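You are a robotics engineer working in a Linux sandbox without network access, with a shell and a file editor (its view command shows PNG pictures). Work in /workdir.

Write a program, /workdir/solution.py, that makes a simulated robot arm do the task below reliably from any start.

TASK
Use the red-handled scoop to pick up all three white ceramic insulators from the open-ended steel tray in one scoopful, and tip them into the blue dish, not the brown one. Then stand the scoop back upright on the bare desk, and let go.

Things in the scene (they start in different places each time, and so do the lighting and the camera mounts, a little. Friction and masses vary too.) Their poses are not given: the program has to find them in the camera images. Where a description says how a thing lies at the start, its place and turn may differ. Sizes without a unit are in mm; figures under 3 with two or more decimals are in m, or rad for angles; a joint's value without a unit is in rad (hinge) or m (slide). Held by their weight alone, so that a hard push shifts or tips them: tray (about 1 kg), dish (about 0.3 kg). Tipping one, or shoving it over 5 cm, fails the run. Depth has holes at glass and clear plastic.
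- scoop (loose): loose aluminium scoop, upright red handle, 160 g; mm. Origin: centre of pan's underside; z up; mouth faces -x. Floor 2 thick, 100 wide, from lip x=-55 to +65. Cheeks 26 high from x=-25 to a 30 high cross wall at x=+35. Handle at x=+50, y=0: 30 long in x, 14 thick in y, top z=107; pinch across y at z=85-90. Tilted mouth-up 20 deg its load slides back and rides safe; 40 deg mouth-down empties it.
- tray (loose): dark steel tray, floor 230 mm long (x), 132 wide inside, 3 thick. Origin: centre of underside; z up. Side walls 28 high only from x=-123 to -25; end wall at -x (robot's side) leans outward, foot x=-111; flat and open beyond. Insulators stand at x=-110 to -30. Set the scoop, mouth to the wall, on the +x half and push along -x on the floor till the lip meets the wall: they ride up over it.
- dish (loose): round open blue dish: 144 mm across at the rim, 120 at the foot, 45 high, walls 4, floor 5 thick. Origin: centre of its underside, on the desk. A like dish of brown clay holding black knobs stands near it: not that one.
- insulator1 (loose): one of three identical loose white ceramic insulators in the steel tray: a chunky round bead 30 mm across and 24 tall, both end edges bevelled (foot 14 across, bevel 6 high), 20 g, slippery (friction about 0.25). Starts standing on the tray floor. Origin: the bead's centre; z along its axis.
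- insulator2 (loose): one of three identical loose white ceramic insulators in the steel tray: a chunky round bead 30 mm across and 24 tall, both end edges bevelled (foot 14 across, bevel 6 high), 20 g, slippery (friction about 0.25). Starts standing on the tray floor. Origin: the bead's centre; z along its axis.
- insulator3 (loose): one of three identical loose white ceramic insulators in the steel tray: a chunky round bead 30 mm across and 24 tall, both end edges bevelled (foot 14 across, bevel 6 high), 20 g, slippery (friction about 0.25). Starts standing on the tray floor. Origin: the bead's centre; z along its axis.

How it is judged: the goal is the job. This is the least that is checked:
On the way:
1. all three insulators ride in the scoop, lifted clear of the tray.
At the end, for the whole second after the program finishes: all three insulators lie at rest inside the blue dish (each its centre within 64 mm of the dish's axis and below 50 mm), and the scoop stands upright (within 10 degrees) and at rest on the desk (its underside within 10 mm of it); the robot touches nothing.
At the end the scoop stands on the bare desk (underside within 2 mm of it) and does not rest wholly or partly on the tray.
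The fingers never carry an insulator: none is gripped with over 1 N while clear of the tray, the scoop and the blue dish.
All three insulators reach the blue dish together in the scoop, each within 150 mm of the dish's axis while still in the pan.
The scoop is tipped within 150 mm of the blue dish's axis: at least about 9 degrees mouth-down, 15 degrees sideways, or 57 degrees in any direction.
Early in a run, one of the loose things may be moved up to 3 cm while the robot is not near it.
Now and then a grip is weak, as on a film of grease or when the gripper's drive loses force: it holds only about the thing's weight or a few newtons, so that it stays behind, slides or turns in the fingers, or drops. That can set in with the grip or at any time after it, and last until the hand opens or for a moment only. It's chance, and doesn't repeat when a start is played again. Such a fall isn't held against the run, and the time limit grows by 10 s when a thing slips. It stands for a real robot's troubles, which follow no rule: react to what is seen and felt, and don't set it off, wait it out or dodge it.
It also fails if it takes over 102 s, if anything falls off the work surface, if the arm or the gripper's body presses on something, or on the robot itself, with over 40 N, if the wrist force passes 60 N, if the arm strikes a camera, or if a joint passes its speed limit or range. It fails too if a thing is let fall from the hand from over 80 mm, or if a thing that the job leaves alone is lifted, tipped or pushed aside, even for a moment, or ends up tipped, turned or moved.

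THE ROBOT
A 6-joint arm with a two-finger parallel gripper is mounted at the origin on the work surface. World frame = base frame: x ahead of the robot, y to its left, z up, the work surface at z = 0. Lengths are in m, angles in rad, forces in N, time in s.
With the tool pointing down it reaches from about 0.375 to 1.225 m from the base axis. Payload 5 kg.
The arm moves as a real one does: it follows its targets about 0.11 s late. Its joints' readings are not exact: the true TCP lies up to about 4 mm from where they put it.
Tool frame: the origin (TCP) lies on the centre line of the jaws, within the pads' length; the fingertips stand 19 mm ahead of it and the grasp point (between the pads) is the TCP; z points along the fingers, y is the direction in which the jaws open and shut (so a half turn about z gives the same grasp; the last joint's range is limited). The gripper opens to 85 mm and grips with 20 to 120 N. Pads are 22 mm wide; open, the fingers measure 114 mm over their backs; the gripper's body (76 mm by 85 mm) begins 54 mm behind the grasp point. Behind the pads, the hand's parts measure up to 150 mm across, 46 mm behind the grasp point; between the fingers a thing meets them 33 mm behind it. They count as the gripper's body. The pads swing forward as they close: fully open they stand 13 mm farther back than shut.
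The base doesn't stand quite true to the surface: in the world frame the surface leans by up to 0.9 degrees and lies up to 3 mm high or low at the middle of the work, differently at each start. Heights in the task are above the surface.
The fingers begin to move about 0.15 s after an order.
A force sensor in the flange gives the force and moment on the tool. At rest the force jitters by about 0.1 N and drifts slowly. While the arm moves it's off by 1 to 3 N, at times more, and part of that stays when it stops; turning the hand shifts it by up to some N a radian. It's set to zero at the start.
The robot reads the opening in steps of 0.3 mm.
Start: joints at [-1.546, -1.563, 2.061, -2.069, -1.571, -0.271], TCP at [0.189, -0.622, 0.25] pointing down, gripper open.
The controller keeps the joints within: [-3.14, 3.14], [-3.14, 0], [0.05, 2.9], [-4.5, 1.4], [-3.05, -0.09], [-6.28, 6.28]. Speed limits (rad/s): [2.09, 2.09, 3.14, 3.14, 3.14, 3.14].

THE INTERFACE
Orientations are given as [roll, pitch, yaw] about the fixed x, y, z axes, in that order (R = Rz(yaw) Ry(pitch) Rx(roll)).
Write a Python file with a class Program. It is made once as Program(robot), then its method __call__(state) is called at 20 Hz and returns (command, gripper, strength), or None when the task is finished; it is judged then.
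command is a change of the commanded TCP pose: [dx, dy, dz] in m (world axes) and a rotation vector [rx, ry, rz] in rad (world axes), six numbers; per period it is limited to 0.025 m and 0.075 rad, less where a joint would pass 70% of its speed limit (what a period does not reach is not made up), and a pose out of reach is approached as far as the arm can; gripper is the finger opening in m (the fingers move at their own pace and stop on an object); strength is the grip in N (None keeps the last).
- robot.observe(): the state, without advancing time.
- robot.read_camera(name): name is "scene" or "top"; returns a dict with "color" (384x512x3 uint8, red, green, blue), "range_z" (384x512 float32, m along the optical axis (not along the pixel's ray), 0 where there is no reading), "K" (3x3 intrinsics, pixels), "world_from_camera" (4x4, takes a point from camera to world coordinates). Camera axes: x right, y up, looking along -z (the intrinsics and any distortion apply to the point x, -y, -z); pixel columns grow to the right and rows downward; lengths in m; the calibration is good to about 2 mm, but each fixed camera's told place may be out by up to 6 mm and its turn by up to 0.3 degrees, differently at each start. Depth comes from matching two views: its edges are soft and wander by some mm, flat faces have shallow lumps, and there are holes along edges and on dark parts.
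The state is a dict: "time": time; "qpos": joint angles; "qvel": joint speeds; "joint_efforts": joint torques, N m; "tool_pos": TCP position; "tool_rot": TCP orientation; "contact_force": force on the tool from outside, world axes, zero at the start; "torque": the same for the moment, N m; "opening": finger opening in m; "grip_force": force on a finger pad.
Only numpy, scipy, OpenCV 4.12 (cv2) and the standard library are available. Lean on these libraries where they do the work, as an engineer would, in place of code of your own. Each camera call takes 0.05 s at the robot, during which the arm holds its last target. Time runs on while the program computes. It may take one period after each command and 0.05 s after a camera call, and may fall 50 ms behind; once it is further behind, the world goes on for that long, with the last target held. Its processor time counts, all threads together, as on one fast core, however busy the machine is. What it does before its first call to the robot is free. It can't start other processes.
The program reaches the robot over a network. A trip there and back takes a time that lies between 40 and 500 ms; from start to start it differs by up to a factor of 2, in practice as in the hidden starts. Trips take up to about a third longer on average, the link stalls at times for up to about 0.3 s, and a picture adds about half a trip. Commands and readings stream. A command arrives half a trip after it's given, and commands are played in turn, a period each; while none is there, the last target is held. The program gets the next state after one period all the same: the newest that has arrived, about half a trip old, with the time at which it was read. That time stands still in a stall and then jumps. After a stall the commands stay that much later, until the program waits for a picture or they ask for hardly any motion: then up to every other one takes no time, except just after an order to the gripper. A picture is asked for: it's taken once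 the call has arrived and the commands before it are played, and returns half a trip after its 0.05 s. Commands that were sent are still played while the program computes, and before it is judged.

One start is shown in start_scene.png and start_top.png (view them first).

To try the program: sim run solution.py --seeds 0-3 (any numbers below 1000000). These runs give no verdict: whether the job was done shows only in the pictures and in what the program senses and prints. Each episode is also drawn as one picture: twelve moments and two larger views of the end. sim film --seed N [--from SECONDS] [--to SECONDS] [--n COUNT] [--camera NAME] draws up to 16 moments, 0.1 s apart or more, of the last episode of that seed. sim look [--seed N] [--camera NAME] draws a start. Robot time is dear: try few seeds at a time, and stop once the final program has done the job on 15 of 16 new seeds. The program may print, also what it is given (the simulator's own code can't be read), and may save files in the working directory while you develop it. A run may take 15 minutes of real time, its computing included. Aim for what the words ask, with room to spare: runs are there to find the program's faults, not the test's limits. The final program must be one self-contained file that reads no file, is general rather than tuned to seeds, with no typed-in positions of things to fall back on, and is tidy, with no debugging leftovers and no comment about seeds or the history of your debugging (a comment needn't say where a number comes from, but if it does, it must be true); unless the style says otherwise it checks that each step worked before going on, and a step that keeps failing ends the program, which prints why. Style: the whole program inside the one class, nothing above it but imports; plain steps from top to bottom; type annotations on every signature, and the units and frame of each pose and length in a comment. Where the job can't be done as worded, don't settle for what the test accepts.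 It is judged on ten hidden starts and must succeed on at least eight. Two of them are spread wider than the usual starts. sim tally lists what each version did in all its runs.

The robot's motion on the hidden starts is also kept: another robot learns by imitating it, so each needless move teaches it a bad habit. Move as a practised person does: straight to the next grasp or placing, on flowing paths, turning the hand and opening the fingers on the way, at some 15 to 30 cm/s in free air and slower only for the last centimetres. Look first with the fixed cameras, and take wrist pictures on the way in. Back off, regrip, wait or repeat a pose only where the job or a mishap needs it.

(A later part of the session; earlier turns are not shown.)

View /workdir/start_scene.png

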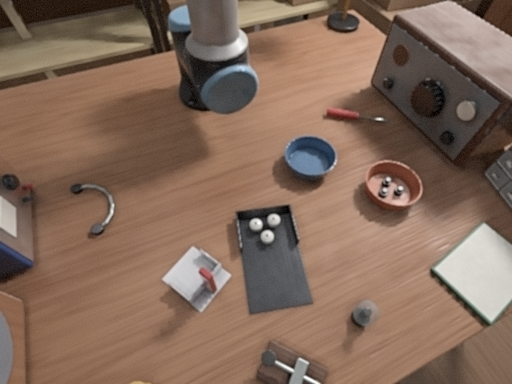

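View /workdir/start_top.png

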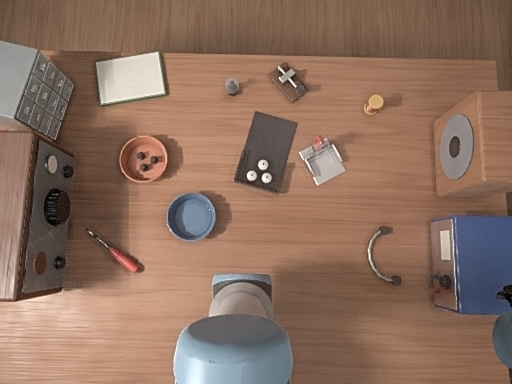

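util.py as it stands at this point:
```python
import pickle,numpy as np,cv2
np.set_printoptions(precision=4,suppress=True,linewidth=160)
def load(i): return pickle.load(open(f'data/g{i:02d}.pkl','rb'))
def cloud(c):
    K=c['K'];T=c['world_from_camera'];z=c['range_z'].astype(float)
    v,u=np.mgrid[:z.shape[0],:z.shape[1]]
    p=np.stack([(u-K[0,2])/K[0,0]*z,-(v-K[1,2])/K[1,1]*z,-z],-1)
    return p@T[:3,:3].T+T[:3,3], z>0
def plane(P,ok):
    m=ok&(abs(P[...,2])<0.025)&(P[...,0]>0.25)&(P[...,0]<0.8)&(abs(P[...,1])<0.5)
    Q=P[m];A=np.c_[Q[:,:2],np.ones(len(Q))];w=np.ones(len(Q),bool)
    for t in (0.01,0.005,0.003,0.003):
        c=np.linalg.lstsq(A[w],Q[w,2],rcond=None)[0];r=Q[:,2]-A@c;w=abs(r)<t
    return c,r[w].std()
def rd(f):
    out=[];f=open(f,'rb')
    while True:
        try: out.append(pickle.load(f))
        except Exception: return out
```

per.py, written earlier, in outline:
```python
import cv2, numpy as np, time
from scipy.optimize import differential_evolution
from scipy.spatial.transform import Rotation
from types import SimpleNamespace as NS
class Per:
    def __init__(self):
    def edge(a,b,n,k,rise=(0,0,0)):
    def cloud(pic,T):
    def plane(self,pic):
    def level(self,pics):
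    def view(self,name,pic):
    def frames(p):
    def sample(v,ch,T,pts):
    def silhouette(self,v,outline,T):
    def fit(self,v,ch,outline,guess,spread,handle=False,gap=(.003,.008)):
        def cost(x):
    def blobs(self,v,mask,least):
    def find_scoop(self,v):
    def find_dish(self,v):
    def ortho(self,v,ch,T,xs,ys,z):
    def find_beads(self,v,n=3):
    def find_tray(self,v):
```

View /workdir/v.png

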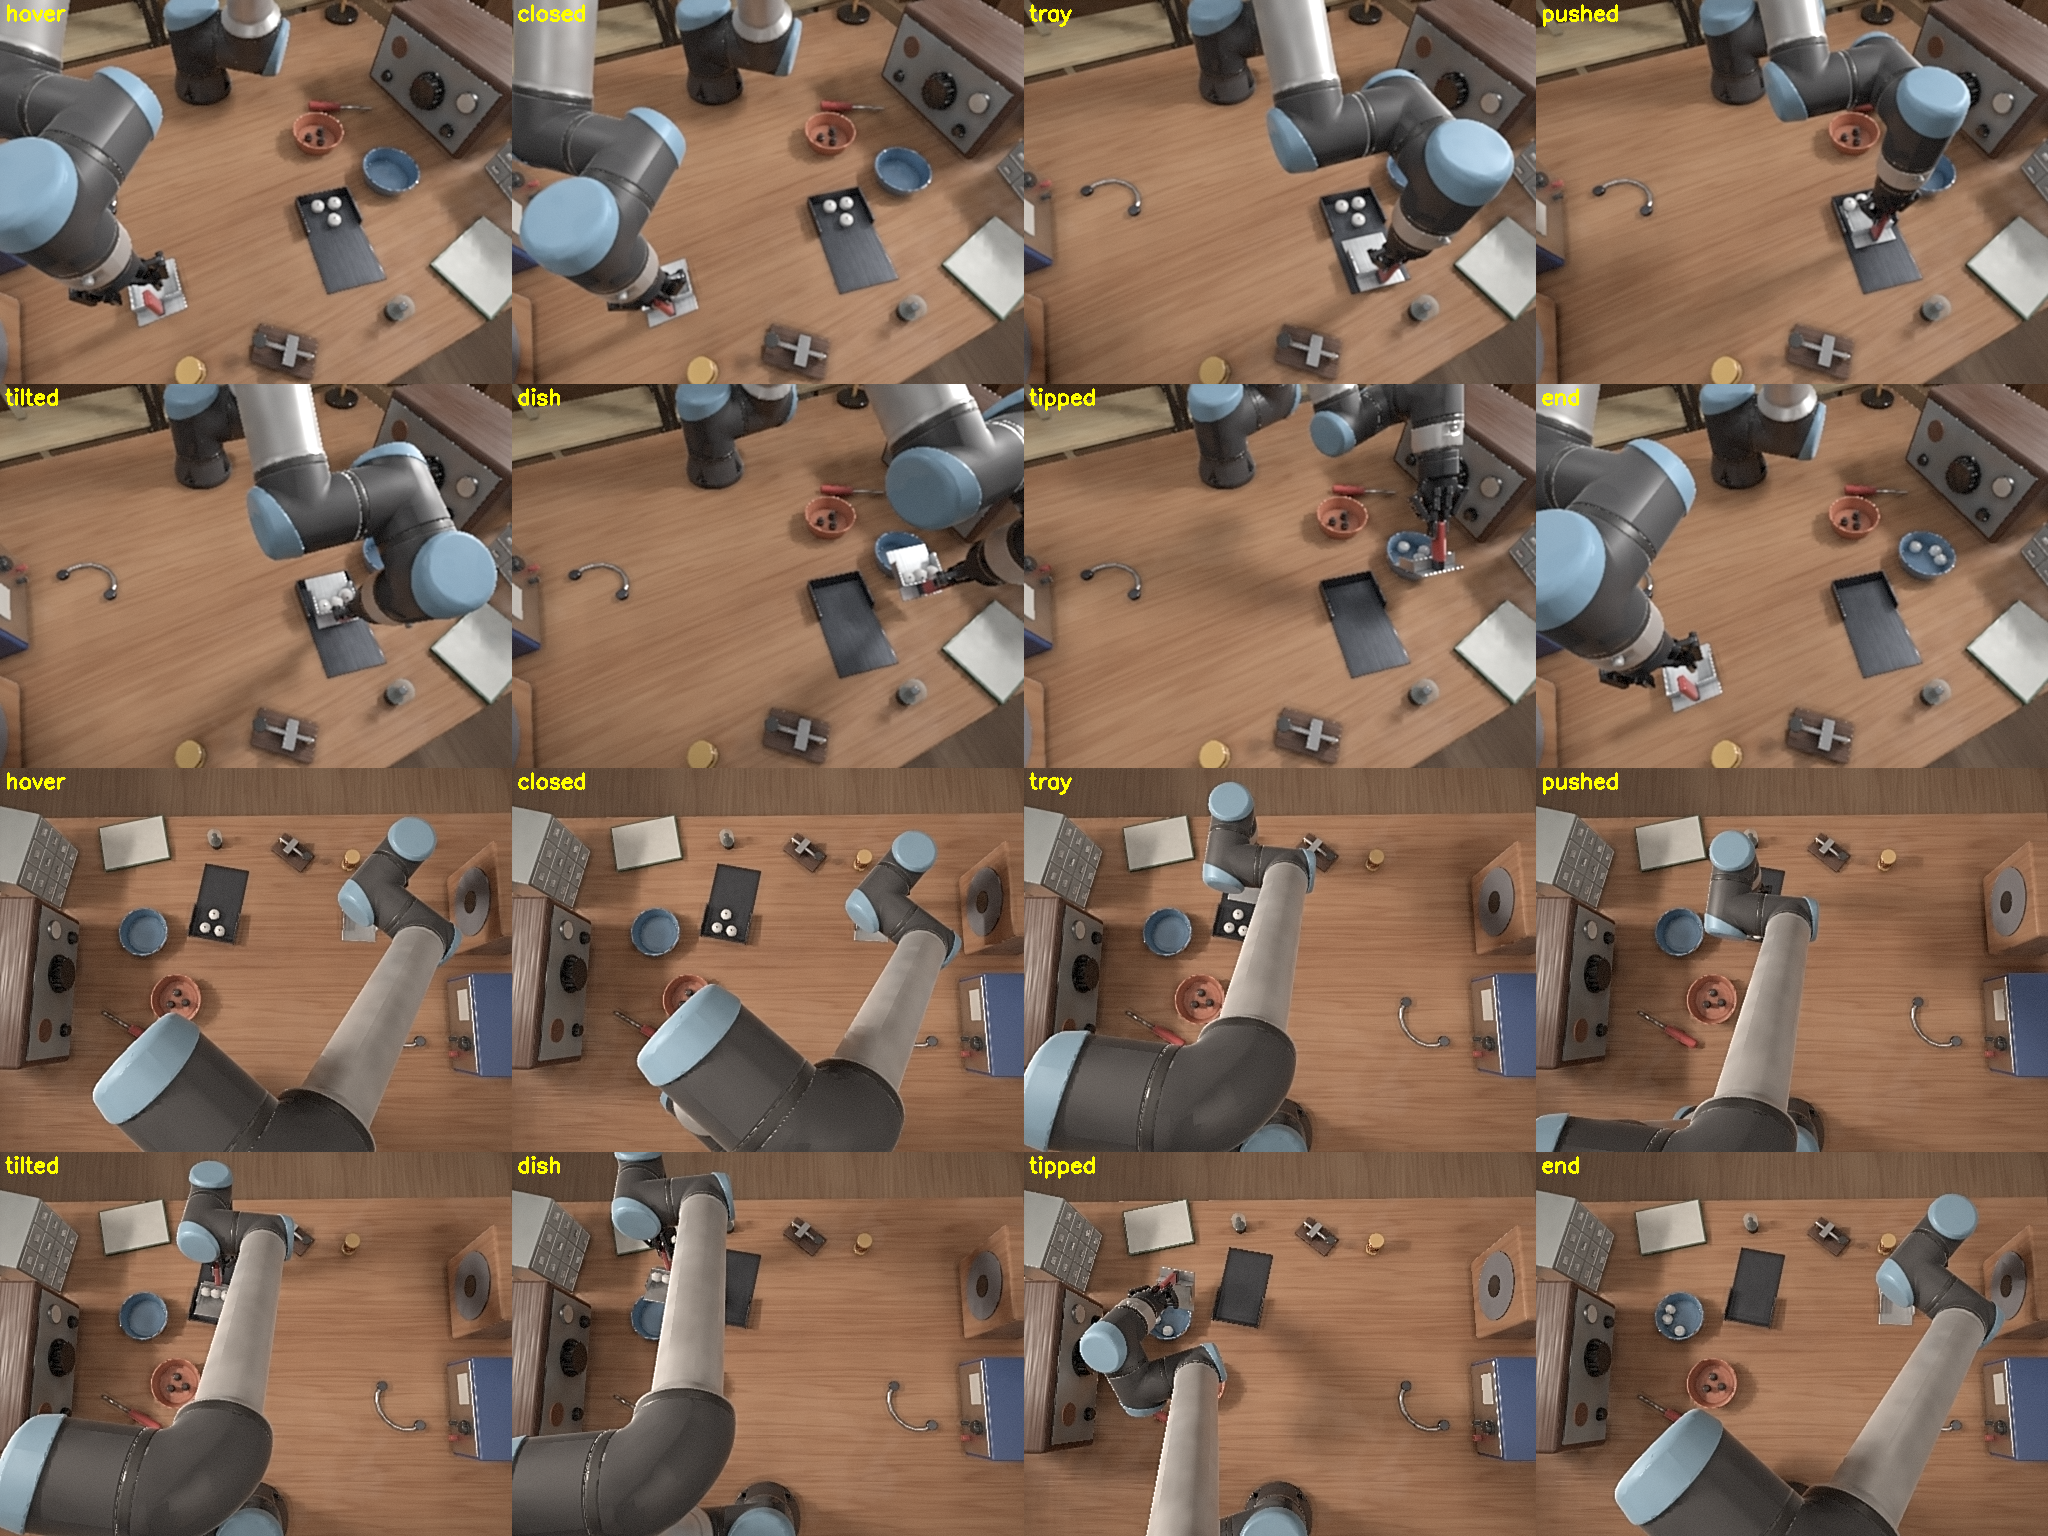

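```bash
cd /workdir; cat > v4.py <<'E'
from util import *
from per import *
import glob,os
L=[r for r in rd(max(glob.glob('logs/*.pkl'),key=os.path.getmtime)) if r[0]=='p']
P=Per();P.level(L[0][2]);rows=[]
for n in('scene','top'):
  a=[];b=[]
  for r in L[3:7]:
    v=P.view(n,r[2][n]);T=P.frames(r[3])[0];u=v.P@T[:,3];u=u[:2]/u[2]
    h=(v.points-T[:3,3])@T[:3,2];h=cv2.applyColorMap(np.clip(np.nan_to_num(h+.01)/.06*255,0,255).astype('u1'),cv2.COLORMAP_TURBO)
    crop=lambda im:cv2.resize(cv2.getRectSubPix(np.ascontiguousarray(im),(100,80),tuple(u)),None,fx=5,fy=5,interpolation=cv2.INTER_CUBIC)
    a.append(crop(v.rgb[...,::-1]));b.append(crop(h))
  rows+=[np.hstack(a),np.hstack(b)]
cv2.imwrite('v.png',np.vstack(rows))
for i in range(0,16,4):
  d=load(i);P.level({n:d[n] for n in('top','scene')});p=np.vstack([P.view(n,d[n]).points.reshape(-1,3) for n in('top','scene')]);p=p[p[:,2]>.055]
  for nm,m in(('radio',(p[:,1]>.3)&(p[:,0]>.2)&(p[:,0]<.68)),('cab',(p[:,1]>.3)&(p[:,0]>.72)),('blue',(p[:,1]<-.5)&(p[:,0]>.2)&(p[:,0]<.44)&(p[:,2]<.22)),('spk',(p[:,1]<-.5)&(p[:,0]>.48)),('far',(abs(p[:,1])<.45)&(p[:,0]>.7))):
    print(nm,np.percentile(p[m],.5,axis=0).round(2),np.percentile(p[m],99.5,axis=0).round(2))
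E
python3 v4.py
```

View /workdir/v.png

```text
radio [0.21 0.49 0.06] [0.67 0.72 0.25]
cab [0.72 0.56 0.06] [0.87 0.65 0.22]
blue [ 0.2  -0.69  0.06] [ 0.43 -0.54  0.16]
spk [ 0.5  -0.7   0.06] [ 0.74 -0.57  0.27]
far [ 0.73 -0.34  0.06] [ 0.77 -0.3   0.07]
radio [0.21 0.5  0.06] [0.66 0.71 0.25]
cab [0.72 0.56 0.06] [0.85 0.63 0.23]
blue [ 0.2  -0.71  0.06] [ 0.44 -0.53  0.17]
spk [ 0.5  -0.69  0.06] [ 0.74 -0.57  0.26]
far [ 0.83 -0.35  0.06] [ 0.87 -0.32  0.07]
radio [0.21 0.49 0.06] [0.67 0.72 0.25]
cab [0.72 0.55 0.06] [0.86 0.66 0.23]
blue [ 0.2  -0.71  0.06] [ 0.43 -0.54  0.16]
spk [ 0.5  -0.71  0.06] [ 0.74 -0.58  0.26]
far [ 0.76 -0.42  0.06] [ 0.8  -0.38  0.07]
radio [0.2  0.5  0.06] [0.67 0.72 0.25]
cab [0.72 0.56 0.06] [0.87 0.66 0.22]
blue [ 0.2  -0.68  0.06] [ 0.43 -0.53  0.16]
spk [ 0.5  -0.7   0.06] [ 0.74 -0.57  0.26]
far [ 0.81 -0.41  0.06] [ 0.84 -0.38  0.07]
```

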